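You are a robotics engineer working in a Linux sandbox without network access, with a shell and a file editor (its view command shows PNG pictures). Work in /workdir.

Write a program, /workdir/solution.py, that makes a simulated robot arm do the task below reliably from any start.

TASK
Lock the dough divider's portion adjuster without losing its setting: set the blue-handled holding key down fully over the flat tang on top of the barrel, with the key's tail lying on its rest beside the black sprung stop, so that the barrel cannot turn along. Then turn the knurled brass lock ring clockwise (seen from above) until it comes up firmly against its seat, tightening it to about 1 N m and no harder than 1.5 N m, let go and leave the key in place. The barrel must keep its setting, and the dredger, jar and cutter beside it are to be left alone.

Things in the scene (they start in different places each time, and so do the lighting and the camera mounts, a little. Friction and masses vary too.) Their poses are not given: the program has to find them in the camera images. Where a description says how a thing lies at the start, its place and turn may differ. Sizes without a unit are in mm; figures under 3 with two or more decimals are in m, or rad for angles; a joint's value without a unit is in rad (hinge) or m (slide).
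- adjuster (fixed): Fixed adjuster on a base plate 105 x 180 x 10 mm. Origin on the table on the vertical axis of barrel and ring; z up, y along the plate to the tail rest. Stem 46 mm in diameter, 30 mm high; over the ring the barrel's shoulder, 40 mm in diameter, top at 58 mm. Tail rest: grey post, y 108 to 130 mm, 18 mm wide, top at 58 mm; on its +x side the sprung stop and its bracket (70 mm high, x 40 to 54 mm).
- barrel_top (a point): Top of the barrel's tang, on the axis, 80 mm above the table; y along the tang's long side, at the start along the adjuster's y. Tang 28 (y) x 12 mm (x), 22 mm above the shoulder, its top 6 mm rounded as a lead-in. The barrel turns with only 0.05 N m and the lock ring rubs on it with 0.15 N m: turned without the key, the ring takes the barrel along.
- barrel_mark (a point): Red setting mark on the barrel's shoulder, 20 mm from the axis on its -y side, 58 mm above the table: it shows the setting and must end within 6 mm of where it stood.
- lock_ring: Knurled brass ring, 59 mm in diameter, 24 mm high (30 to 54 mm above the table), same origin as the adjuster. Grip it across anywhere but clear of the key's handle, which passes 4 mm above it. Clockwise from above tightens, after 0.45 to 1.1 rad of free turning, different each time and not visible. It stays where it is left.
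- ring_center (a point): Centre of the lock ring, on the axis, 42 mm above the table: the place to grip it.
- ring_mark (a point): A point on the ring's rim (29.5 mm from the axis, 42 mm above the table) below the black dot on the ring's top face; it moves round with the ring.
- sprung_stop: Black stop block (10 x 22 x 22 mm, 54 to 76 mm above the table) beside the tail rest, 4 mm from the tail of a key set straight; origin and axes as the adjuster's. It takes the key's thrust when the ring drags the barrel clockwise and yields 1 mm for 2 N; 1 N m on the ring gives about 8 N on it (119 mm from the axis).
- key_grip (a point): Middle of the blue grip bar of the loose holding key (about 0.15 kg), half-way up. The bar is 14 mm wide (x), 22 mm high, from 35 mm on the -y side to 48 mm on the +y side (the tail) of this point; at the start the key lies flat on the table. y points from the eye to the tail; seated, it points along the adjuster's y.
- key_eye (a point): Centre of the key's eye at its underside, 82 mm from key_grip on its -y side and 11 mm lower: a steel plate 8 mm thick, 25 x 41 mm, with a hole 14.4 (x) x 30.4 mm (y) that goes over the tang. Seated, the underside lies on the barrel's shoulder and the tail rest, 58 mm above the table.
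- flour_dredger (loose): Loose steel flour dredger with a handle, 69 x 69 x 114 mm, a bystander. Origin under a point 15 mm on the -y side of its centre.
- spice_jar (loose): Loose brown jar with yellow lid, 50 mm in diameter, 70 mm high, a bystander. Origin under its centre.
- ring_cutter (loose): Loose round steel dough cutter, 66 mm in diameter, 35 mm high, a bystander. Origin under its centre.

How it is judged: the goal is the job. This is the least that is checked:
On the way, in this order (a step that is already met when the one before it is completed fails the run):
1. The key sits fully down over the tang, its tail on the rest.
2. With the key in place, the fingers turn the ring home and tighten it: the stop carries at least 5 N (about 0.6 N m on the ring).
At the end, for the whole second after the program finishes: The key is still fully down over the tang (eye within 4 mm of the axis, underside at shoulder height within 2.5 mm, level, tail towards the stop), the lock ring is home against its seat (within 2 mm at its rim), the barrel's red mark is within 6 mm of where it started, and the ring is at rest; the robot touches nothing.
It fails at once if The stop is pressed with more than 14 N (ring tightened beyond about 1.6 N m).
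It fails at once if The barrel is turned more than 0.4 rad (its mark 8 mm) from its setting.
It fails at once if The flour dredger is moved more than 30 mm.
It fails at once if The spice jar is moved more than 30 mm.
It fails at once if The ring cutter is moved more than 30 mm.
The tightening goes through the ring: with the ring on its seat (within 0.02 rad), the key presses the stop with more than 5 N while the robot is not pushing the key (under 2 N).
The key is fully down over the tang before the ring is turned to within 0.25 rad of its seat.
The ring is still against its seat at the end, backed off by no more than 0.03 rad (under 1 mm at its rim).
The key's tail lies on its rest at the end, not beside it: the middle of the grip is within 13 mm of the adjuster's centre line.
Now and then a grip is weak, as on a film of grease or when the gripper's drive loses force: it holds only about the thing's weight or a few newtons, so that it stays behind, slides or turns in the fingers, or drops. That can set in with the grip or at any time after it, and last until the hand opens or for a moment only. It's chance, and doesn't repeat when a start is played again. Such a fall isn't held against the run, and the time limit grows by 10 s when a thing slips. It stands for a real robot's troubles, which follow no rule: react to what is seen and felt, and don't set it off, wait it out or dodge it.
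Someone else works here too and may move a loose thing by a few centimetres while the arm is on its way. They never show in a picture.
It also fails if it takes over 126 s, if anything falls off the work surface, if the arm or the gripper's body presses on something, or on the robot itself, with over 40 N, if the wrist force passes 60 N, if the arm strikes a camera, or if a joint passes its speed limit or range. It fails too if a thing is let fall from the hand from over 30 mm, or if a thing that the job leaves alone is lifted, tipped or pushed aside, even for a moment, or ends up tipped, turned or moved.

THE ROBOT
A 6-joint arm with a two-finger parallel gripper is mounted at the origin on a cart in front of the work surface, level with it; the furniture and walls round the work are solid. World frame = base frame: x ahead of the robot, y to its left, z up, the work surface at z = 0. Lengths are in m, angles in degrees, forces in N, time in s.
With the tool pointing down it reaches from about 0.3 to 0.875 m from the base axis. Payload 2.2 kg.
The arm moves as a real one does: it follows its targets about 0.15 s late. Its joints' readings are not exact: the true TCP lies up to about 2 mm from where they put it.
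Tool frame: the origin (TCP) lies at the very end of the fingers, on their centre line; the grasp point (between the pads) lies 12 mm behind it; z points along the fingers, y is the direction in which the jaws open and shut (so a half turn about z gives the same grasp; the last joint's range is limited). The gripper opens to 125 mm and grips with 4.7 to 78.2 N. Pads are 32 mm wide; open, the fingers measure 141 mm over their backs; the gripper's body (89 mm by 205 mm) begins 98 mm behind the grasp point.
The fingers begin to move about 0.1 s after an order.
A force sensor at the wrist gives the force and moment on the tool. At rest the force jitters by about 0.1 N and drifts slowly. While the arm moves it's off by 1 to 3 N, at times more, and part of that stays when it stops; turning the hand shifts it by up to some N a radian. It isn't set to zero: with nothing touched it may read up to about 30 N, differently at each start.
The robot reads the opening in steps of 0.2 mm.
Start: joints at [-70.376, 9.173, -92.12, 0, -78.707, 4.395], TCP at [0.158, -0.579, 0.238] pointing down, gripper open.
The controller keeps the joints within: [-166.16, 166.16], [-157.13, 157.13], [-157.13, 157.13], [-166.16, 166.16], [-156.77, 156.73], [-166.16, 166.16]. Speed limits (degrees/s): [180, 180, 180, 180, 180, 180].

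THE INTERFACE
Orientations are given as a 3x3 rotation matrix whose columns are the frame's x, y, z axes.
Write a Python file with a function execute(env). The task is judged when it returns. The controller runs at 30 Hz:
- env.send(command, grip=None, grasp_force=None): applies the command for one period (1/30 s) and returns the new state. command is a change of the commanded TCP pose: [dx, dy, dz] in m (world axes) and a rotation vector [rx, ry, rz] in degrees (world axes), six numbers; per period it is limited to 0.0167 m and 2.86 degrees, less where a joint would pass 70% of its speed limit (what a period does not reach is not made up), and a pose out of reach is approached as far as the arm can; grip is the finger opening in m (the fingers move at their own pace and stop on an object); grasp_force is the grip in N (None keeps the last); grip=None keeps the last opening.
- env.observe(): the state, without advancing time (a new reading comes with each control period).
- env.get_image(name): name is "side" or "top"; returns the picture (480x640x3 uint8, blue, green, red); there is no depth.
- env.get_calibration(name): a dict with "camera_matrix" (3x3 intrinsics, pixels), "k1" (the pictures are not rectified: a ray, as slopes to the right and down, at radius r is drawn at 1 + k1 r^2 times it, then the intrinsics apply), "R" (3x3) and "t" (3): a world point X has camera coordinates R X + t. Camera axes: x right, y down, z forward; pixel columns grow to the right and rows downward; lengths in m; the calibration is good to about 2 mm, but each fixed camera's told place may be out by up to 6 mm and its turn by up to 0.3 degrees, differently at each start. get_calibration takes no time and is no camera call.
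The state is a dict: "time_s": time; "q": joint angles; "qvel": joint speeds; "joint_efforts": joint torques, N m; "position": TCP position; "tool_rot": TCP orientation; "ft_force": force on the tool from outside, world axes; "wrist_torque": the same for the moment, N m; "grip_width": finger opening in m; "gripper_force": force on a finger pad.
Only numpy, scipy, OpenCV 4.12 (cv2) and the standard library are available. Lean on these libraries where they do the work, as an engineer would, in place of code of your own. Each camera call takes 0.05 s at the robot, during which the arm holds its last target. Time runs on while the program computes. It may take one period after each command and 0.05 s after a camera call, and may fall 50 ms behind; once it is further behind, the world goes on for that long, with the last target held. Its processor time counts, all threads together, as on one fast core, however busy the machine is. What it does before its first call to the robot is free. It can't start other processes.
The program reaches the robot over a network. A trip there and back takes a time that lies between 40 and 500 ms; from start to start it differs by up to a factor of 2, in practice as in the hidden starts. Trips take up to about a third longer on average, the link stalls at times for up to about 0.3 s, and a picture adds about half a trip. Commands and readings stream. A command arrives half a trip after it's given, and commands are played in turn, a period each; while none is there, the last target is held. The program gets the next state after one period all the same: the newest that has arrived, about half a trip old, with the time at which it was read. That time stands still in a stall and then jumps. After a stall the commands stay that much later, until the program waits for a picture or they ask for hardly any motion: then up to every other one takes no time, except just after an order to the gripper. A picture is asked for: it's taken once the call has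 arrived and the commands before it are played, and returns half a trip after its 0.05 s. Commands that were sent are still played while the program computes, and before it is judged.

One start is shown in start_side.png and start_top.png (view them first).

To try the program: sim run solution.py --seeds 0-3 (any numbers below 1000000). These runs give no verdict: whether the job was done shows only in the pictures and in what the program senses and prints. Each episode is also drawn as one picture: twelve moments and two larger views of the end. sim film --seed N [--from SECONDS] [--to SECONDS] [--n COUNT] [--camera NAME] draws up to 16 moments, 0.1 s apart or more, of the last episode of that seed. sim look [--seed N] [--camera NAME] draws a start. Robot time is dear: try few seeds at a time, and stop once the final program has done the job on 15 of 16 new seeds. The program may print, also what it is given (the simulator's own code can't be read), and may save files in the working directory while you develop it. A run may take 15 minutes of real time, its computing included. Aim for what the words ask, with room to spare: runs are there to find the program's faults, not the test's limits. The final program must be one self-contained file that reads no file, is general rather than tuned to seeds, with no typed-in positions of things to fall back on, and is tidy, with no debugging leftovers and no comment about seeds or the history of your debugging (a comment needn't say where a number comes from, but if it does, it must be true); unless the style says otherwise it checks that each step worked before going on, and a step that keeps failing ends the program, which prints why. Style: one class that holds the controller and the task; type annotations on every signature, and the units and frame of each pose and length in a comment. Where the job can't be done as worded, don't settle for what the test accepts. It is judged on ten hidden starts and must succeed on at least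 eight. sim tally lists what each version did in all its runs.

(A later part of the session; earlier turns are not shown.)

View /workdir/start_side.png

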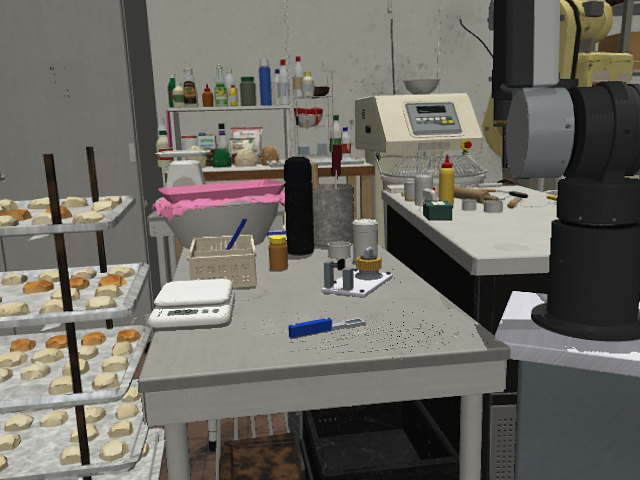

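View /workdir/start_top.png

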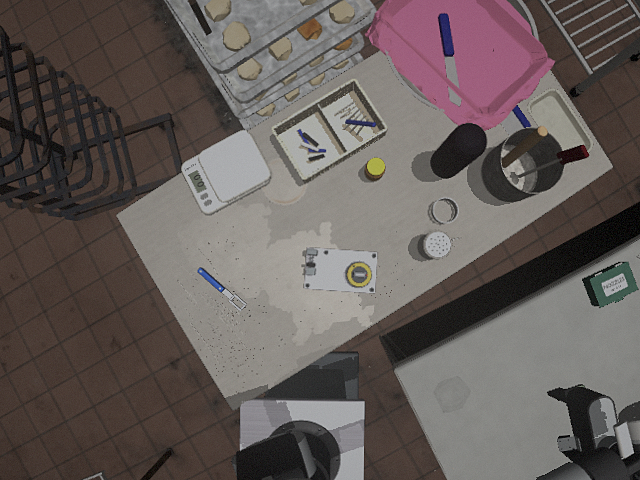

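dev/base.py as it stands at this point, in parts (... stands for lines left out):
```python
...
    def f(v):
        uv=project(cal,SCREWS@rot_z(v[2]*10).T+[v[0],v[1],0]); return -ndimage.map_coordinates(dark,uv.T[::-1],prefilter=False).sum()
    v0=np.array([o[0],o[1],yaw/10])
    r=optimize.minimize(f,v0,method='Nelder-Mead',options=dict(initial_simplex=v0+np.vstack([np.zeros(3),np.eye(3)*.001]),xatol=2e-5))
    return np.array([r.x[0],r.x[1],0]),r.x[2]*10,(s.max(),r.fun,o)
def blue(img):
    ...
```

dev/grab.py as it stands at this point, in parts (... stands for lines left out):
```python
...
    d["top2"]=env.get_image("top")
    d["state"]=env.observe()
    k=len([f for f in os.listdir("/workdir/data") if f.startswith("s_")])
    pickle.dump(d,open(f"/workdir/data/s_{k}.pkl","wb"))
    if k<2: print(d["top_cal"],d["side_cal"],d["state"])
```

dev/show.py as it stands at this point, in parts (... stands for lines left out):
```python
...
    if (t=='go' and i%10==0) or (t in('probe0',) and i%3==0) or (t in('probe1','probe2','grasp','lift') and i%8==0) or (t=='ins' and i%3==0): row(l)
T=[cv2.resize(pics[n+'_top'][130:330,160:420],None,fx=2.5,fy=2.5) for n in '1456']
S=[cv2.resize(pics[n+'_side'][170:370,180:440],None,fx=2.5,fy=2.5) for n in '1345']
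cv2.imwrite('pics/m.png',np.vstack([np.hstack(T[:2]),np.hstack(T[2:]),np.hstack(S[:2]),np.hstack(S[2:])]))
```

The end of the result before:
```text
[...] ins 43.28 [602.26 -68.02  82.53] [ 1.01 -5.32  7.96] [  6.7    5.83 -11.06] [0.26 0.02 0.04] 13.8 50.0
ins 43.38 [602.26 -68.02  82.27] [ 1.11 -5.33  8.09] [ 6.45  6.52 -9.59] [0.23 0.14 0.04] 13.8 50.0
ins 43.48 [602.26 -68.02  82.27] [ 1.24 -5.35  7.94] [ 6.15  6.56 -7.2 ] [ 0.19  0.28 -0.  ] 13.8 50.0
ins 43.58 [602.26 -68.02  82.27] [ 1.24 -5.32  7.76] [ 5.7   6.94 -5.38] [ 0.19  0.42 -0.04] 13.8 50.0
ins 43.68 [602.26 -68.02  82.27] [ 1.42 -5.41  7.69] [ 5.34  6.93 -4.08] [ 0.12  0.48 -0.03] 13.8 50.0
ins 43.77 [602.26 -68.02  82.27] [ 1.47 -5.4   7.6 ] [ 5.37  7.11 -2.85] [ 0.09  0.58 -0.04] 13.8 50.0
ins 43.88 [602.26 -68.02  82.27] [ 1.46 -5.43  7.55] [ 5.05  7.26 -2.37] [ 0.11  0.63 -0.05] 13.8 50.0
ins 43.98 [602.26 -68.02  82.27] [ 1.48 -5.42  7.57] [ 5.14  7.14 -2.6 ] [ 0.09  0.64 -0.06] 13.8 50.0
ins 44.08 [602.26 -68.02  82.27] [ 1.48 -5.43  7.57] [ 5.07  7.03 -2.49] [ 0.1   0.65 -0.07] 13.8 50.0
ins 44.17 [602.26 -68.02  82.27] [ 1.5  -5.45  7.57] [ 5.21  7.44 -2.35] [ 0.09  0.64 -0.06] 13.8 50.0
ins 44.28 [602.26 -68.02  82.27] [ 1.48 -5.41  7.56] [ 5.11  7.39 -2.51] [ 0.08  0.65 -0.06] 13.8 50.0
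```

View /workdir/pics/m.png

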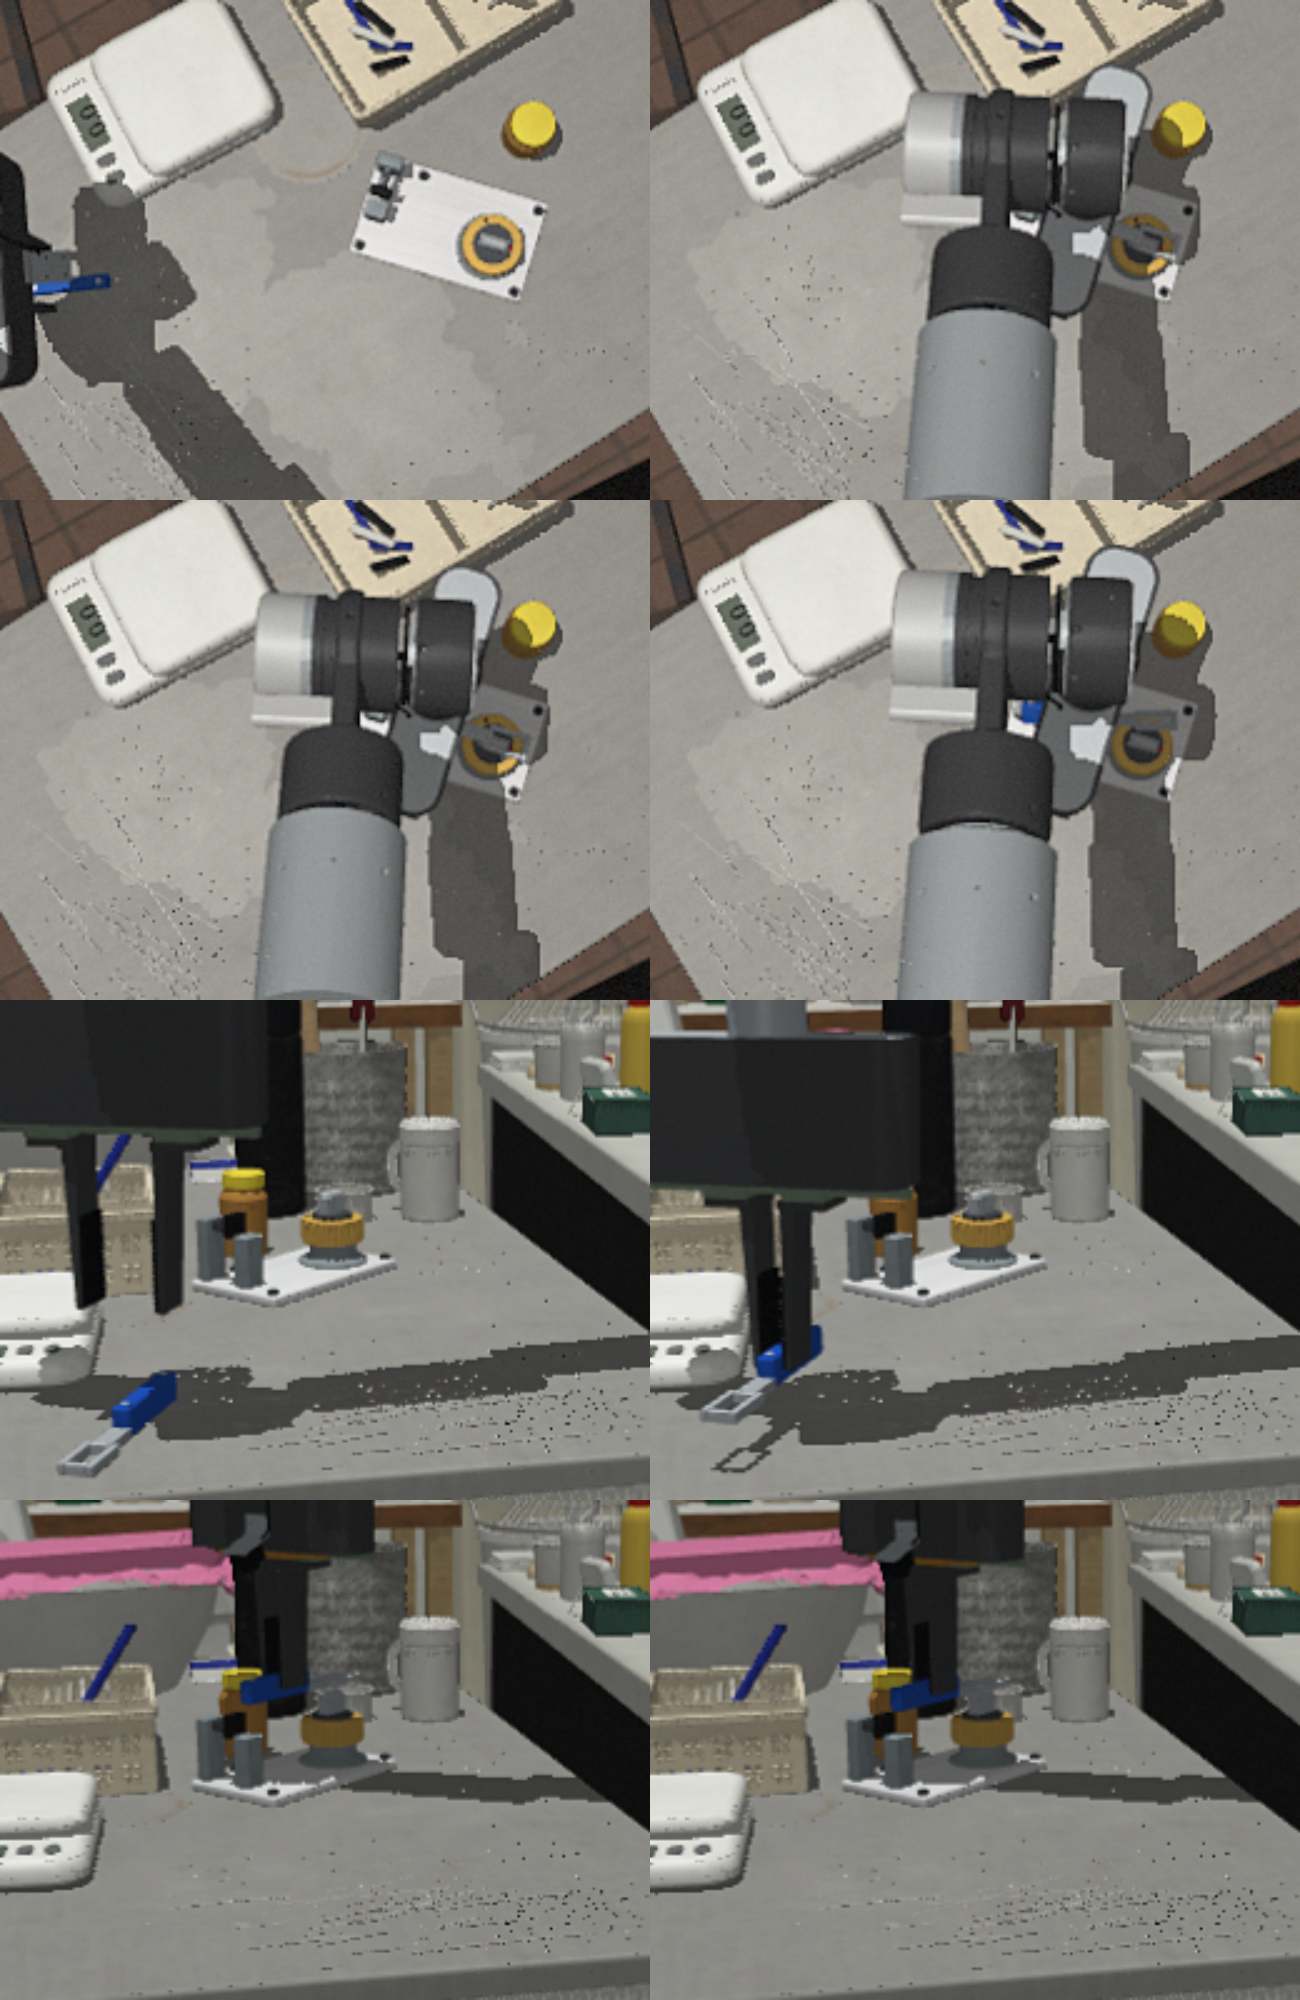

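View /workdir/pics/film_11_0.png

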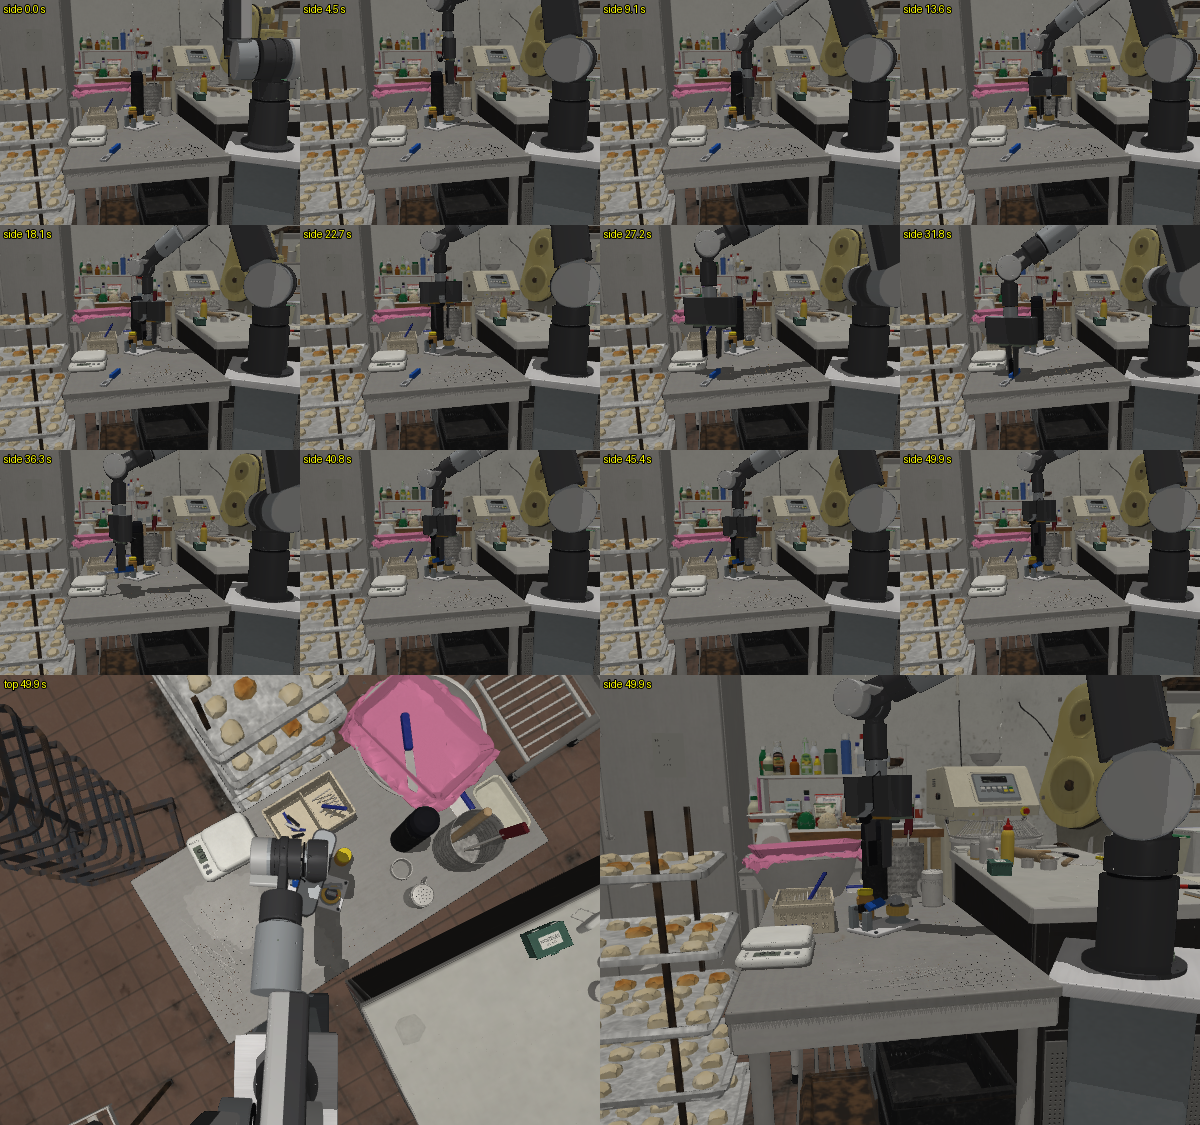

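```bash
cd /workdir; cat > solution.py <<'E'
"""Lock the dough divider's portion adjuster without losing its setting.

The top camera finds adjuster and key. Its mounting error is removed by feeling the
adjuster's fixed posts with the fingers. The key is picked up, checked in the hand with
the side camera and eased over the tang under force control; then the ring is turned
home against the wrist's torque reading.

Units: m, rad, N, N m and s; image positions are in pixels. Frames:
  world     the robot's base: z up, the table at z = 0
  adjuster  origin on the table on the barrel's axis, z up, y towards the tail rest
  key       origin at the middle of the grip bar, z up, y from the eye to the tail
The pose of adjuster or key is [x, y, z, yaw, pitch] in the world frame: yaw about the
vertical, then pitch about its own x axis (positive lifts the key's tail). The tool
always points down, and its yaw is the direction of its x axis in the world frame.
"""
from __future__ import annotations

from typing import Any, Callable, Sequence

import cv2
import numpy as np
from scipy import ndimage, optimize
from scipy.spatial.transform import Rotation

Array = np.ndarray
Vector = Sequence[float] | Array

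# Adjuster; all lengths in m, adjuster frame.
SCREWS = np.array([[-0.036, -0.036, 0.012], [-0.036, 0.126, 0.012],
                   [0.051, -0.036, 0.012], [0.051, 0.084, 0.012]])  # the plate's screw heads
STOP_TOP = np.array([0.016, 0.119, 0.076])
POSTS_Y = 0.119                # middle of tail rest, stop and bracket
POSTS_X = (-0.009, 0.054)      # outer faces of tail rest and bracket
REST_LENGTH = 0.022            # along y
SEAT_Z = 0.058                 # shoulder and tail rest
TANG_TOP_Z = 0.080
TANG_STRAIGHT_Z = 0.074        # where the rounded lead-in ends
RING_TOP_Z = 0.054
RING_DIAMETER = 0.059

# Key; all lengths in m, key frame.
BAR_WIDTH, BAR_HEIGHT, BAR_ENDS = 0.014, 0.022, (-0.035, 0.048)
BAR = np.array([[x, y, z] for x in (-BAR_WIDTH / 2, BAR_WIDTH / 2) for y in BAR_ENDS
                for z in (-BAR_HEIGHT / 2, BAR_HEIGHT / 2)])
EYE = np.array([0.0, -0.082, -BAR_HEIGHT / 2])                # centre of the underside
TAIL = np.array([0.0, POSTS_Y + EYE[1], -BAR_HEIGHT / 2])     # where it lies on the rest
PINCH = np.array([0.0, -0.013, -0.006])                       # TCP, near the centre of mass

# Robot.
PERIOD = 1 / 30                       # s
YAW_RATE = np.radians(78)             # rad/s, top speed of the tool's turn
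WRIST_RANGE = np.radians(155)         # rad, usable range of the last joint either way
FINGER = np.array([[x, y, z] for x in (BAR_WIDTH / 2, BAR_WIDTH / 2 + 0.011)
                   for y in (-0.017, 0.017) for z in (0.0, 0.09)])  # m from the TCP, key's axes
PARK = np.array([0.27, 0.36, 0.25])   # m, world: TCP with both cameras' views clear
CLEAR_Z = 0.100                       # m, world: TCP and held key pass over the adjuster
LIGHT_GRIP, FIRM_GRIP = 6.0, 60.0     # N

# Tightening.
TORQUE = 1.0                          # N m
STOP_STIFFNESS = 2000 * POSTS_Y ** 2  # N m/rad at the ring, from the stop's spring
SURELY_FREE = 0.38                    # rad the ring turns before it can be near its seat
STROKE = (np.radians(35), np.radians(-45))  # jaws from the adjuster's x, clear of the key

ATTEMPTS = 4


class AdjusterLocker:
    """Arm controller, perception and task. A step that keeps failing raises RuntimeError."""

    def __init__(self, env: Any) -> None:
        self.env = env
        self.state: dict[str, Any] = env.observe()
        self.cameras = {name: env.get_calibration(name) for name in ("top", "side")}
        # The commanded tool pose: position (m), orientation and unwrapped yaw (rad), world.
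        self.position = np.array(self.state["position"])
        self.orientation = np.array(self.state["tool_rot"])
        self.yaw = float(np.arctan2(self.orientation[1, 0], self.orientation[0, 0]))
        self.adjuster = np.zeros(5)      # pose, world
        self.key = np.zeros(5)           # pose where last seen lying, world
        self.key_from_side = np.zeros(5)  # the same, by the side camera alone
        self.key_home = np.zeros(5)      # pose on a free part of the table, world
        self.in_hand = np.zeros(3)       # key's origin from the TCP: along, up (m); pitch (rad)
        self.hand_turn = 0.0             # rad, tool yaw less the held key's yaw

    # ------------------------------------------------------------------ controller

    def step(self, position: Vector | None = None, yaw: float | None = None,
             grip: float | None = None, force: float | None = None) -> None:
        """Command one period: TCP position (m, world), yaw (rad), opening (m), grip (N)."""
        position = self.position if position is None else np.array(position, float)
        self.yaw = self.yaw if yaw is None else yaw
        orientation = Rotation.from_euler("xz", [np.pi, self.yaw]).as_matrix()
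        turn = Rotation.from_matrix(orientation @ self.orientation.T).as_rotvec(degrees=True)
        self.state = self.env.send(np.r_[position - self.position, turn], grip, force)
        self.position, self.orientation = position, orientation

    def move(self, position: Vector, yaw: float | None = None, speed: float = 0.3,
             abort: Callable[[], bool] | None = None) -> bool:
        """Move in a line to position (m, world) at up to speed (m/s); False if aborted."""
        start, start_yaw = self.position, self.yaw
        shift = np.asarray(position) - start
        turn = 0.0 if yaw is None else yaw - start_yaw
        duration = np.pi / 2 * max(np.linalg.norm(shift) / speed, abs(turn) / YAW_RATE, 0.25)
        for phase in np.linspace(0, np.pi, int(duration / PERIOD) + 2)[1:]:
            share = (1 - np.cos(phase)) / 2
            self.step(start + share * shift, start_yaw + share * turn)
            if abort is not None and abort():
                return False
        return True

    def move_to_height(self, z: float, speed: float = 0.15) -> None:
        """Move the TCP vertically to z (m, world) at up to speed (m/s)."""
        self.move([*self.position[:2], z], speed=speed)

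    def settle(self, at_least: float = 0.6) -> dict[str, Array]:
        """Hold for at_least (s) and until arm and fingers rest; return the mean readings."""
        start, recent = self.state["time_s"], []
        while True:
            self.step()
            now = self.state["time_s"]
            recent = [s for s in recent if now - 0.2 < s["time_s"] < now] + [self.state]
            travel = np.ptp([[*s["position"], s["grip_width"] / 2, *s["tool_rot"][:2, 0] / 10]
                             for s in recent], axis=0)
            at_rest = len(recent) >= 4 and travel.max() < 0.0003
            if now - start > (at_least if at_rest else at_least + 2.0):
                return {name: np.mean([s[name] for s in recent], axis=0) for name in self.state}

    def align(self) -> dict[str, Array]:
        """Settle, and take out any offset between the commanded and the measured pose."""
        target = self.position
        rest = self.settle()
        for _ in range(2):
            if np.linalg.norm(rest["position"] - target) < 0.0007 and abs(self.yaw_lag()) < 0.003:
                break
            self.position, self.orientation = rest["position"], np.array(self.state["tool_rot"])
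            self.move(target)
            rest = self.settle()
        return rest

    def set_grip(self, opening: float, force: float | None = None) -> dict[str, Array]:
        """Order a finger opening (m) and grip (N); return the readings once at rest."""
        self.step(grip=opening, force=force)
        return self.settle(0.8)

    def yaw_lag(self) -> float:
        """Measured less commanded tool yaw (rad)."""
        offset = self.state["tool_rot"] @ self.orientation.T
        return float(np.arctan2(offset[1, 0], offset[0, 0]))

    def lower_until_touch(self, z: float, speed: float, force: float) -> bool:
        """Lower the TCP to z (m, world) at speed (m/s); True if force (N) stopped it."""
        tare = self.settle()["ft_force"][2]
        while self.position[2] > z:
            if self.state["ft_force"][2] - tare > force:
                self.move_to_height(self.state["position"][2])
                return True
            self.step(self.position - [0, 0, speed * PERIOD])
        return False

    def park(self) -> None:
        """Lift the open hand clear and take it out of the cameras' views."""
        self.move_to_height(max(self.position[2], CLEAR_Z + 0.03))
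        bearing = np.arctan2(PARK[1], PARK[0])
        self.move(PARK, np.clip(self.yaw, bearing - WRIST_RANGE, bearing + WRIST_RANGE), 0.4)
        self.settle(0.2)

    # ------------------------------------------------------------------ geometry

    @staticmethod
    def to_world(pose: Vector, points: Vector) -> Array:
        """World coordinates (m) of points (m) given in the frame with this pose."""
        return Rotation.from_euler("xz", [pose[4], pose[3]]).apply(points) + pose[:3]

    def project(self, camera: str, points: Array) -> Array:
        """Pixels (column, row) at which the camera draws points (m, world)."""
        cal = self.cameras[camera]
        rays = points @ cal["R"].T + cal["t"]
        slopes = rays[..., :2] / rays[..., 2:]
        slopes = slopes * (1 + cal["k1"] * (slopes ** 2).sum(-1, keepdims=True))
        return slopes * np.diag(cal["camera_matrix"])[:2] + cal["camera_matrix"][:2, 2]

    def camera_position(self, camera: str) -> Array:
        """The camera's place (m, world)."""
        return -self.cameras[camera]["R"].T @ self.cameras[camera]["t"]

    def depth_inside(self, camera: str, corners: Array, pixels: Array) -> Array:
        """How far (pixels) each pixel lies inside the outline of a box (corners in m, world)."""
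        drawn = self.project(camera, corners)
        outline = drawn[cv2.convexHull(drawn.astype(np.float32), returnPoints=False)[:, 0]]
        edges = np.roll(outline, -1, axis=0) - outline
        normals = edges[:, ::-1] * [-1, 1] / np.linalg.norm(edges, axis=1, keepdims=True)
        return (pixels @ normals.T - (outline * normals).sum(1)).min(1)

    def seated_pose(self) -> Array:
        """The key's pose (world) when it lies straight on shoulder and rest."""
        return np.r_[self.to_world(self.adjuster, [0, 0, SEAT_Z] - EYE), self.adjuster[3], 0.0]

    def held_pose(self) -> Array:
        """The key's pose (world) that follows from the measured pose of the hand."""
        yaw = self.yaw + self.yaw_lag() - self.hand_turn
        along, up, pitch = self.in_hand
        origin = self.to_world(np.r_[self.state["position"], yaw, 0.0], [0, along, up])
        return np.r_[origin, yaw, pitch]

    # ------------------------------------------------------------------ perception

    def picture(self, camera: str) -> Array:
        """A new picture (blue, green, red) as floats."""
        return self.env.get_image(camera).astype(np.float32)

    def plan_view(self, top: Array, z: float, cell: float) -> tuple[Array, Array]:
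        """The top picture on a grid of cell (m) over the arm's reach at height z (m, world).

        Returns the colours and the grid's points (m, world).
        """
        x, y = np.mgrid[0.15:0.88:cell, -0.6:0.6:cell]
        points = np.dstack([x, y, np.full_like(x, z)])
        pixels = self.project("top", points).astype(np.float32)
        return cv2.remap(top, pixels, None, cv2.INTER_LINEAR), points

    @staticmethod
    def dark_spots(image: Array) -> Callable[[Array], Array]:
        """A function that tells how much pixels (column, row) look like small dark spots."""
        shade = np.log(image.mean(-1) + 10)
        spots = cv2.GaussianBlur(shade, (0, 0), 2.5) - cv2.GaussianBlur(shade, (0, 0), 1.0)
        spline = ndimage.spline_filter(spots)
        return lambda pixels: ndimage.map_coordinates(spline, pixels.T[::-1], prefilter=False).T

    @staticmethod
    def climb(score: Callable[[Array], float], start: Array, steps: Vector) -> Array:
        """The local maximum of score near start, searched with these first steps."""
        simplex = np.vstack([np.zeros(len(start)), np.eye(len(start))])
        best = optimize.minimize(lambda u: -score(start + u * steps), simplex[0],
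                                 method="Nelder-Mead",
                                 options={"initial_simplex": simplex, "xatol": 0.02})
        return start + best.x * steps

    def find_adjuster(self, top: Array) -> Array | None:
        """The adjuster's pose (world) from its brass ring, stop and screws, or None."""
        cell = 0.002  # m
        colours, points = self.plan_view(top, RING_TOP_Z, cell)
        yellow = (colours[..., 1:].min(-1) - colours[..., 0]) / (colours.mean(-1) + 10)
        radius = cell * np.hypot(*np.mgrid[-19:20, -19:20])
        bands = [(radius >= inner) & (radius < outer)  # ring, shoulder, surroundings
                 for inner, outer in ((0.021, 0.029), (0.0, 0.017), (0.033, 0.038))]
        kernel = sum(weight * band / band.sum() for weight, band in zip((1, -1, -0.5), bands))
        ring = cv2.filter2D(np.clip(yellow, 0, 0.5), -1, kernel)
        x, y, _ = points[np.unravel_index(ring.argmax(), ring.shape)]
        spots = self.dark_spots(top)

        def darkness(place: Vector, marks: Array) -> Array:
            pose = [place[0], place[1], 0.0, place[2], 0.0]
            return spots(self.project("top", self.to_world(pose, marks)))

        marks = np.vstack([SCREWS, STOP_TOP])
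        yaw = max(np.radians(np.arange(-180, 180)),
                  key=lambda a: np.clip(darkness((x, y, a), marks), -0.1, 0.5).sum())
        place = self.climb(lambda p: darkness(p, SCREWS).sum(), np.array([x, y, yaw]),
                           (0.001, 0.001, 0.01))
        if ring.max() < 0.25 or np.median(darkness(place, SCREWS)) < 0.15:
            return None
        return np.array([place[0], place[1], 0.0, place[2], 0.0])

    def calibrate_side(self, side: Array) -> None:
        """Shift the side camera's model until it draws the plate's screws where they show."""
        spots = self.dark_spots(side)
        screws = self.project("side", self.to_world(self.adjuster, SCREWS))
        weights = np.array([1.0, 1.0, 0.3, 0.3])  # the last two may be hidden by the posts

        def darkness(shift: Array) -> Array:
            return np.sqrt(np.clip(spots(screws + shift[..., None, :]), 1e-3, None)) @ weights

        shifts = np.mgrid[-8:8.1:0.5, -8:8.1:0.5].reshape(2, -1).T
        shift = self.climb(darkness, shifts[darkness(shifts).argmax()], (0.3, 0.3))
        matrix = np.array(self.cameras["side"]["camera_matrix"])
        matrix[:2, 2] += shift
        self.cameras["side"] = {**self.cameras["side"], "camera_matrix": matrix}

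    def fit_key(self, pictures: dict[str, Array], guess: Array, spread: Vector,
                hidden_by: Array | None = None) -> tuple[Array, float]:
        """Fit the blue bar's outline to pictures; return its pose (world) and overlap (0 to 1).

        spread is the uncertainty of guess: x, y, z (m, key frame), yaw and pitch (rad).
        hidden_by holds the corners (m, world) of a box in front of the bar.
        """
        patches = []
        for camera, image in pictures.items():
            drawn = self.project(camera, self.to_world(guess, BAR))
            low = np.clip(drawn.min(0) - 7, 0, image.shape[1::-1]).astype(int)
            high = np.clip(drawn.max(0) + 8, 0, image.shape[1::-1]).astype(int)
            pixels = np.mgrid[low[0]:high[0], low[1]:high[1]].reshape(2, -1).T
            if hidden_by is not None:
                pixels = pixels[self.depth_inside(camera, hidden_by, pixels) < -1.0]
            blue, green, red = image[pixels[:, 1], pixels[:, 0]].T
            chroma = blue - 1.1 * red
            pure = self.is_key_blue(blue, green, red)
            if pure.sum() < 15:
                return guess, 0.0
            patches.append((camera, pixels, np.clip(chroma / np.percentile(chroma[pure], 35), 0, 1)))
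        seen = np.concatenate([cover for _, _, cover in patches])

        def pose_at(u: Array) -> Array:
            change = u[:5] * spread
            return np.r_[self.to_world(guess, change[:3]), guess[3:] + change[3:]]

        def expected(u: Array) -> Array:
            corners, swell = self.to_world(pose_at(u), BAR), 0.3 * u[5]  # swell in pixels
            depth = np.concatenate([self.depth_inside(c, corners, px) for c, px, _ in patches])
            return (1 + np.tanh((depth + swell) / 0.7)) / 2

        fit = optimize.least_squares(lambda u: np.r_[expected(u) - seen, 0.5 * u], np.zeros(6),
                                     max_nfev=40, xtol=1e-3, ftol=1e-4)
        model = expected(fit.x)
        return pose_at(fit.x), float(np.minimum(model, seen).sum() / np.maximum(model, seen).sum())

    @staticmethod
    def is_key_blue(blue: Array, green: Array, red: Array) -> Array:
        """Where colours are the bar's azure, as against grey or navy."""
        return (blue - red > 0.3 * blue + 10) & (green - red > 0.2 * (blue - red))

    def find_bar(self, top: Array) -> Array | None:
        """A rough pose (world) of the key, taken to lie on the table, or None."""
        cell = 0.002  # m
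        colours, points = self.plan_view(top, BAR_HEIGHT, cell)
        count, labels = cv2.connectedComponents(self.is_key_blue(*cv2.split(colours)).astype("u1"))
        bars = []
        for label in np.flatnonzero(np.bincount(labels.ravel(), minlength=count) > 120):
            blob = points[labels == label][:, :2].astype(np.float32)
            centre, sides, angle = cv2.minAreaRect(1000 * blob)  # mm, degrees
            if label and 60 < max(sides) < 100 and min(sides) < 32:
                yaw = np.radians(angle - (90 if sides[0] > sides[1] else 0))
                bars.append((len(blob), centre[0] / 1000, centre[1] / 1000, yaw))
        if not bars:
            return None
        _, x, y, yaw = max(bars)
        # The steel eye is as grey as the table, but its outline shows at one end of the bar.
        shade = top.mean(-1)
        edges = cv2.magnitude(cv2.Scharr(shade, -1, 1, 0), cv2.Scharr(shade, -1, 0, 1))
        outline = np.array([[across, along, -0.005] for across in (-0.012, -0.007, 0.007, 0.012)
                            for along in EYE[1] + np.linspace(-0.02, 0.02, 21)])

        def pose_at(heading: float) -> Array:
            middle = np.array([x, y, BAR_HEIGHT / 2, heading, 0.0])
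            return np.r_[self.to_world(middle, [0, -np.mean(BAR_ENDS), 0]), heading, 0.0]

        def edge_strength(pose: Array) -> float:
            pixels = self.project("top", self.to_world(pose, outline))
            return float(np.median(ndimage.map_coordinates(edges, pixels.T[::-1], order=1)))

        return max(pose_at(yaw), pose_at(yaw + np.pi), key=edge_strength)

    def locate_key(self, top: Array, side: Array) -> bool:
        """Find the key where it lies, on the table or on the adjuster; False if not seen."""
        rough = self.find_bar(top)
        if rough is None:
            return False
        key, overlap = self.fit_key({"top": top}, rough, (0.005, 0.005, 0, 0.1, 0))
        self.key_from_side, side_overlap = self.fit_key({"side": side}, key, (0.005, 0.005, 0, 0.05, 0))
        if side_overlap < 0.6 or np.linalg.norm(self.key_from_side[:2] - key[:2]) > 0.015:
            # Not flat on the table: it fell on the adjuster, with its tail to the rest.
            if np.cos(key[3] - self.adjuster[3]) < 0:
                key = np.r_[self.to_world(key, [0, sum(BAR_ENDS), 0]), key[3] + np.pi, 0.0]
            ray = self.camera_position("top") - key[:3]
            fits = [self.fit_key({"top": top, "side": side}, key + np.r_[ray * rise / ray[2], 0, 0],
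                                 (0.01, 0.01, 0.02, 0.1, 0.4)) for rise in np.arange(0, 0.09, 0.015)]
            key, overlap = max(fits, key=lambda fit: fit[1])
            self.key_from_side, _ = self.fit_key({"side": side}, key, (0.005, 0.005, 0, 0.05, 0))
        self.key = key
        return overlap > 0.5

    def key_has_moved(self) -> bool:
        """Whether the side camera no longer shows the key where it was last seen."""
        now, overlap = self.fit_key({"side": self.picture("side")}, self.key,
                                    (0.005, 0.005, 0, 0.05, 0))
        shift = self.to_world(now, BAR) - self.to_world(self.key_from_side, BAR)
        return overlap < 0.5 or np.linalg.norm(shift, axis=1).max() > 0.006

    def key_lost(self) -> bool:
        """Whether the fingers have closed on nothing."""
        return self.state["grip_width"] < BAR_WIDTH / 2

    def see_key_in_hand(self, along_spread: float) -> Array | None:
        """The held key's pose (world) by the side camera, or None if it is not near its place.

        along_spread (m) is how far the view is trusted to move it along its length.
        """
        side = self.picture("side")
        self.step()
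        guess = self.held_pose()
        hand = np.r_[self.state["position"], guess[3], 0.0]
        across = np.array([np.cos(guess[3]), np.sin(guess[3]), 0.0])
        near = np.sign((self.camera_position("side") - hand[:3]) @ across)
        pose, overlap = self.fit_key({"side": side}, guess, (0.001, along_spread, 0.005, 0, 0.1),
                                     self.to_world(hand, FINGER * [near, 1, 1]))
        return pose if overlap > 0.55 and not self.key_lost() else None

    def key_is_seated(self) -> bool:
        """Whether the side camera shows the key level on shoulder and rest."""
        seated = self.seated_pose()
        pose, overlap = self.fit_key({"side": self.picture("side")}, seated,
                                     (0.003, 0.001, 0.005, 0.02, 0.05))
        error = np.abs(self.to_world(pose, [EYE, TAIL]) - self.to_world(seated, [EYE, TAIL]))
        return overlap > 0.55 and error[:, 2].max() < 0.005 and error[:, :2].max() < 0.008

    # ------------------------------------------------------------------ task

    def survey(self) -> None:
        """Find adjuster and key, and tie both cameras to the arm's own coordinates."""
        for _ in range(ATTEMPTS):
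            top, side = self.picture("top"), self.picture("side")
            adjuster = self.find_adjuster(top)
            if adjuster is not None:
                break
        else:
            raise RuntimeError("the adjuster is not to be seen")
        self.adjuster = adjuster.copy()
        self.feel_posts([np.mean(POSTS_X), POSTS_Y], np.ptp(POSTS_X), -np.pi / 2)
        self.feel_posts([-0.010, POSTS_Y], REST_LENGTH, 0.0)  # pads beside the stop, not on it
        cal = self.cameras["top"]
        self.cameras["top"] = {**cal, "t": cal["t"] - cal["R"] @ (self.adjuster - adjuster)[:3]}
        self.calibrate_side(side)
        if not self.locate_key(top, side):
            self.look_for_key()
        self.key_home = self.key

    def feel_posts(self, centre: Vector, width: float, yaw: float) -> None:
        """Pinch fixed posts and correct the adjuster's position along the jaws.

        centre (m) and the tool's yaw (rad) are in the adjuster frame; width (m) is the posts'.
        """
        opening = width + 0.034
        self.step(grip=opening)
        for _ in range(ATTEMPTS):
            target = self.to_world(self.adjuster, [*centre, CLEAR_Z])
            if self.position[2] > CLEAR_Z + 0.05:
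                self.move([*target[:2], self.position[2] - 0.05], self.adjuster[3] + yaw, 0.4)
                self.move(target)
                self.align()
            else:
                self.move(target, self.adjuster[3] + yaw)
            self.move_to_height(SEAT_Z - 0.014)
            free = self.settle()
            pinch = self.set_grip(0.0, LIGHT_GRIP)
            self.set_grip(opening)
            self.move_to_height(CLEAR_Z)
            # A finger that touches alone is pushed the way the posts lie off centre.
            jaws, gap = pinch["tool_rot"][:, 1] * [1, 1, 0], (pinch["grip_width"] - width) / 2
            side = np.sign((pinch["ft_force"] - free["ft_force"]) @ jaws)
            if gap > -0.001:
                self.adjuster[:3] += jaws * ((pinch["position"] - target) @ jaws + side * max(gap, 0))
                if gap < 0.005:
                    return
        raise RuntimeError("the adjuster's posts are not felt where they were seen")

    def look_for_key(self) -> None:
        """Clear the view and find the key anew."""
        self.park()
        for _ in range(ATTEMPTS):
            if self.locate_key(self.picture("top"), self.picture("side")):
                return
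        raise RuntimeError("the key is not to be seen")

    def choose_grasp_yaw(self) -> float:
        """Choose the way round to grip the key that needs least turning; return the tool yaw."""
        bearing = np.arctan2(self.key[1], self.key[0])
        options = []
        for hand_turn in (np.pi / 2, -np.pi / 2):
            yaw = bearing + (self.key[3] + hand_turn - bearing + np.pi) % (2 * np.pi) - np.pi
            if abs(yaw - bearing) < WRIST_RANGE:
                turning = abs(yaw - self.yaw) + abs(self.adjuster[3] + hand_turn - yaw)
                options.append((turning, yaw, hand_turn))
        _, yaw, self.hand_turn = min(options)
        return yaw

    def pick_key(self) -> bool:
        """Grip the key by its bar where it lies; False, with the hand open, if that failed."""
        for _ in range(ATTEMPTS):
            pinch = self.to_world(self.key, PINCH)
            self.step(grip=0.045)
            self.move([*pinch[:2], max(CLEAR_Z, pinch[2] + 0.06)], self.choose_grasp_yaw())
            self.move_to_height(pinch[2] + 0.055)
            if not self.key_has_moved():
                break
            print("The key has moved; looking again.")
            self.look_for_key()
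            if self.key[2] < BAR_HEIGHT:
                self.key_home = self.key
        else:
            raise RuntimeError("the key does not stay where it is seen")
        if pinch[2] < BAR_HEIGHT / 2:
            self.move(pinch, speed=0.08)
            self.settle()
        else:
            self.move_to_height(pinch[2] + 0.035)
            self.lower_until_touch(pinch[2], 0.012, 4.0)
        self.set_grip(0.0, LIGHT_GRIP)
        grasp = self.set_grip(0.0, FIRM_GRIP)
        if abs(grasp["grip_width"] - BAR_WIDTH) > 0.003:
            print(f"The fingers closed to {1000 * grasp['grip_width']:.1f} mm, not on the bar.")
            self.set_grip(0.045)
            return False
        offset = Rotation.from_euler("z", -self.key[3]).apply(self.key[:3] - grasp["position"])
        self.in_hand = np.array([offset[1], offset[2], self.key[4]])
        return True

    def check_hold(self, along_spread: float) -> bool:
        """Measure how the key sits in the hand; False if it has slipped too far to go on."""
        pose = self.see_key_in_hand(along_spread)
        if pose is None:
            return False
        offset = Rotation.from_euler("z", -pose[3]).apply(pose[:3] - self.state["position"])
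        self.in_hand = np.array([offset[1], offset[2], pose[4]])
        along, up = offset[1:] + PINCH[1:]
        return abs(along) < 0.010 and abs(up) < 0.007 and abs(pose[4]) < np.radians(4)

    def hand_over_tang(self, z: float) -> Array:
        """The TCP position (m, world) that puts the held key's eye on the axis at height z (m)."""
        along, up, pitch = self.in_hand
        eye = self.to_world([0.0, along, up, 0.0, pitch], EYE)
        return self.to_world(self.adjuster, [0, 0, z] - eye)

    def carry_key(self) -> bool:
        """Bring the key's eye over the tang, checking the hold twice; False if it slipped."""
        above = np.r_[self.hand_over_tang(CLEAR_Z)[:2], CLEAR_Z]
        halfway = (above + [*self.position[:2], CLEAR_Z]) / 2
        halfway[2] = max(CLEAR_Z, self.position[2] + 0.045)
        sight = self.camera_position("side") - halfway
        show_yaw = np.arctan2(sight[1], sight[0]) - np.radians(150)  # bar 60 degrees off the sight
        if not (self.move([*self.position[:2], halfway[2]], speed=0.12, abort=self.key_lost)
                and self.move(halfway, show_yaw + self.hand_turn, 0.22, self.key_lost)):
            return False
        self.settle()
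        if not self.check_hold(0.004):
            return False
        above[:2] = self.hand_over_tang(CLEAR_Z)[:2]
        if not self.move(above, self.adjuster[3] + self.hand_turn, 0.2, self.key_lost):
            return False
        self.move(self.hand_over_tang(TANG_TOP_Z + 0.006), speed=0.05)
        self.settle()
        return self.check_hold(0.0005)

    def ease_down(self) -> Array | None:
        """Lower the key, yielding to the lead-in, until it lands or sticks.

        Returns None if it reached its seat's height, else the force on it (N, world).
        """
        tare = self.align()["ft_force"]
        pressed_for = 0.0  # s
        while not self.key_lost():
            force = self.state["ft_force"] - tare
            eye_z, tail_z = self.to_world(self.held_pose(), [EYE, TAIL])[:, 2]
            gap = min(eye_z, tail_z) - SEAT_Z
            if gap < -0.003 or (gap < 0.003 and force[2] > 2.5):
                return None
            pressed_for = pressed_for + PERIOD if force[2] > 3.5 else 0.0
            if pressed_for > 2.5:
                return force
            free_run = eye_z < TANG_STRAIGHT_Z - 0.001 and gap > 0.007
            speed = (0.008 if free_run else 0.004) * np.clip(1 - force[2] / 6.0, -0.5, 1.0)  # m/s
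            sideways = force[:2] - np.clip(force[:2], -0.6, 0.6)
            velocity = np.r_[np.clip(0.0006 * sideways, -0.003, 0.003), -speed]
            self.step(self.position + velocity * PERIOD)
        return np.zeros(3)

    def insert_key(self) -> bool:
        """Put the held key down over the tang; False, still holding it, if it will not go."""
        for _ in range(ATTEMPTS):
            force = self.ease_down()
            if self.key_lost():
                return False
            if force is None:
                self.move_to_height(self.state["position"][2])
                pose = self.see_key_in_hand(0.0005)
                if pose is not None and self.to_world(pose, EYE)[2] < TANG_STRAIGHT_Z - 0.004:
                    return True
                return False
            print("The key sticks on the way down; trying again to one side.")
            nudge = 0.002 * force[:2] / max(np.linalg.norm(force[:2]), 0.3)
            self.move_to_height(self.hand_over_tang(TANG_TOP_Z + 0.003)[2], 0.03)
            self.move(self.position + [*nudge, 0.0])
            self.settle()
            if not self.check_hold(0.0005):
                return False
        return False

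    def put_key_back(self) -> None:
        """Lay a badly held key on the table again, and open the hand."""
        if not self.key_lost():
            self.move_to_height(max(self.position[2], CLEAR_Z + 0.02), 0.06)
            place = self.to_world(self.key_home, PINCH)
            bearing = np.arctan2(place[1], place[0])
            turn = (self.key_home[3] + self.hand_turn - bearing + np.pi) % (2 * np.pi) - np.pi
            yaw = bearing + np.clip(turn, -WRIST_RANGE, WRIST_RANGE)
            if self.move([*place[:2], self.position[2]], yaw, 0.22, self.key_lost):
                self.step(force=LIGHT_GRIP)  # lets the table turn the key level
                self.move_to_height(0.035, 0.08)
                self.lower_until_touch(place[2], 0.015, 6.0)
                self.settle()
        self.set_grip(0.045)

    def set_key(self) -> None:
        """Seat the key over the tang and let go of it, starting over if it slips."""
        for _ in range(ATTEMPTS):
            if self.pick_key():
                if self.carry_key() and self.insert_key():
                    self.set_grip(BAR_WIDTH + 0.016)
                else:
                    print("The key slipped or would not go on; taking it anew.")
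                    self.put_key_back()
            self.move_to_height(max(self.position[2], CLEAR_Z + 0.015))
            if self.key_is_seated():
                return
            self.look_for_key()
        raise RuntimeError("the key could not be seated")

    def turn_ring(self, free_turn: float) -> bool:
        """Grip the ring and turn it for one stroke, the first free_turn (rad) quickly.

        Returns whether it was tightened. The hand is open afterwards.
        """
        start, end = self.adjuster[3] + self.hand_turn + np.array(STROKE)
        opening = RING_DIAMETER + 0.018
        self.step(grip=opening)
        self.move(np.r_[self.adjuster[:2], self.position[2]], start)
        self.move_to_height(RING_TOP_Z - 0.021, 0.1)
        tare = self.align()["wrist_torque"][2]
        grasp = self.set_grip(0.0, LIGHT_GRIP)
        if abs(grasp["grip_width"] - RING_DIAMETER) > 0.004:
            self.set_grip(opening)
            return False
        self.step(force=FIRM_GRIP)
        self.move(np.r_[grasp["position"][:2], self.position[2]])
        self.move(self.position, start - free_turn / 2)
        self.move(self.position, start - free_turn)
        torque, peak, peak_yaw, since = 0.0, 0.0, self.yaw, self.state["time_s"]
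        while self.yaw > end and torque < TORQUE:
            # The command leads the measured yaw by no more than the stop's spring can take
            # up within the wanted torque, so no delay in the link can overtighten.
            measured = self.yaw + self.yaw_lag()
            lead = (TORQUE + 0.1 - torque) / STOP_STIFFNESS
            self.step(yaw=np.clip(measured - lead, self.yaw - 0.12 * PERIOD, self.yaw))
            torque += 0.5 * (self.state["wrist_torque"][2] - tare - torque)
            if torque > peak + 0.03 or peak < 0.35:
                peak, peak_yaw = max(peak, torque), measured
            if peak_yaw - measured > 0.06 or self.state["gripper_force"] < FIRM_GRIP / 3:
                break  # the pads slide on the ring
            if self.state["time_s"] - since > 35:
                break
        torque = float(self.settle()["wrist_torque"][2] - tare)
        print(f"Turned {np.degrees(start - self.yaw):.0f} degrees; torque {torque:.2f} N m.")
        self.move(self.position, self.yaw + max(torque - 0.1, 0.0) / STOP_STIFFNESS)  # ease the spring
        self.set_grip(opening)
        return torque > 0.85 * TORQUE

    def tighten_ring(self) -> None:
        """Turn the ring home and tighten it, taking a new grip if the fingers slide."""
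        for attempt in range(ATTEMPTS):
            if self.turn_ring(SURELY_FREE if attempt == 0 else 0.0):
                return
            print("The ring is not tight yet; taking a new grip.")
        raise RuntimeError("the ring could not be tightened")

    def run(self) -> None:
        """Do the whole job."""
        self.survey()
        self.set_key()
        self.tighten_ring()
        self.move_to_height(CLEAR_Z + 0.04)
        self.settle(0.2)
        if not self.key_is_seated():
            raise RuntimeError("the key is no longer on its seat")
        print("The ring is locked and the key is in place.")


def execute(env: Any) -> None:
    """Entry point."""
    try:
        AdjusterLocker(env).run()
    except RuntimeError as failure:
        print(f"Stopped: {failure}.")
E
cat > dev/off.py <<'E'
import sys,pickle,numpy as np,cv2,time
sys.path.insert(0,'/workdir'); import solution as S
np.set_printoptions(precision=4,suppress=True,linewidth=200)
class E:
    def __init__(s,d): s.d=d
    def observe(s): return s.d['state']
    def get_calibration(s,n): return s.d[n+'_cal']
    def get_image(s,n): return s.d[n]
T=[]
for k in range(10):
    d=pickle.load(open(f'data/s_{k}.pkl','rb')); L=S.AdjusterLocker(E(d)); top,side=L.picture('top'),L.picture('side'); t=time.time()
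    L.adjuster=L.find_adjuster(top); m=L.cameras['side']['camera_matrix'].copy(); L.calibrate_side(side)
    ok=L.locate_key(top,side)
    print(k,L.adjuster,(L.cameras['side']['camera_matrix']-m)[:2,2],ok,L.key,(L.key_from_side-L.key)*1000,L.fit_key({'side':side},L.key,(.005,.005,0,.05,0))[1],L.fit_key({'top':top},L.key,(.005,.005,0,.05,0))[1],L.key_has_moved(),round(time.time()-t,2))
    uv=L.project('side',L.to_world(L.adjuster,S.SCREWS)); c=uv.mean(0).astype(int)-[50,45]
    im=cv2.resize(d['side'][c[1]:c[1]+70,c[0]:c[0]+100],None,fx=5,fy=5,interpolation=cv2.INTER_CUBIC)
    for p in uv: cv2.circle(im,tuple(((p-c+.5)*5).astype(int)),3,(0,0,255),-1)
    T.append(im)
T+=[T[0]*0]*2
cv2.imwrite('pics/m.png',np.vstack([np.hstack(T[i:i+4]) for i in (0,4,8)]))
E
python3 dev/off.py
```

View /workdir/pics/m.png

```text
0 [ 0.5481 -0.1995  0.      0.2699  0.    ] [ 0.2988 -0.9885] True [0.505  0.3204 0.011  0.3168 0.    ] [ 0.9944 -5.1132  0.      1.454   0.    ] 0.8732426657105642 0.821417492350636 False 0.21
1 [ 0.5847 -0.1338  0.     -0.2931  0.    ] [0.7289 4.2491] True [0.5453 0.2994 0.011  3.2456 0.    ] [-4.5989  0.2992  0.     16.157   0.    ] 0.8555815463482936 0.8260795966815198 False 0.21
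2 [ 0.5512 -0.0818  0.     -0.245   0.    ] [-1.1429  2.7073] True [0.5444 0.2009 0.011  3.7147 0.    ] [ 3.1269 -8.7841  0.     22.4079  0.    ] 0.8177852498120306 0.8387327167208234 False 0.23
3 [ 0.5371 -0.2092  0.      0.0532  0.    ] [-0.6793 -2.1021] True [0.5236 0.2341 0.011  3.6352 0.    ] [  4.6013  -5.2883   0.     -30.6053   0.    ] 0.7287946477636371 0.8268147198155392 False 0.22
4 [ 0.4358 -0.0601  0.     -0.1315  0.    ] [-0.3556  0.0699] True [0.4003 0.2728 0.011  2.1984 0.    ] [-1.1216 -2.9114  0.     -4.0346  0.    ] 0.9205336255742856 0.8208515524955217 False 0.21
5 [ 0.4923 -0.1355  0.     -0.2546  0.    ] [-3.1102  1.8013] True [ 0.5199  0.3582  0.011  -0.4845  0.    ] [-2.5324 -1.599   0.     20.6527  0.    ] 0.9234420016244946 0.8101676816302922 False 0.21
6 [ 0.4422 -0.1792  0.     -0.0726  0.    ] [-0.1068 -0.1463] True [0.5265 0.0937 0.011  2.2816 0.    ] [ 0.5602 -1.9878  0.     -9.5724  0.    ] 0.9206766925903175 0.8104203881594246 False 0.19
7 [ 0.4663 -0.1323  0.     -0.159   0.    ] [-0.7772 -0.0893] True [0.4211 0.0933 0.011  1.3616 0.    ] [ -0.1164   0.4776   0.     -13.4787   0.    ] 0.9201468875372254 0.8106426664337333 False 0.21
8 [ 0.5593 -0.0958  0.      0.1655  0.    ] [-0.1044  5.3276] True [0.4509 0.2249 0.011  0.3    0.    ] [-3.6526  0.2096  0.      4.1444  0.    ] 0.8645972767926734 0.7855405240923662 False 0.21
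9 [ 0.4202 -0.1342  0.      0.1736  0.    ] [ 0.7781 -2.9138] True [0.4574 0.1953 0.011  0.3869 0.    ] [-0.0114 -3.3038  0.     -0.2262  0.    ] 0.8534877695356692 0.7807544768897214 False 0.18
```

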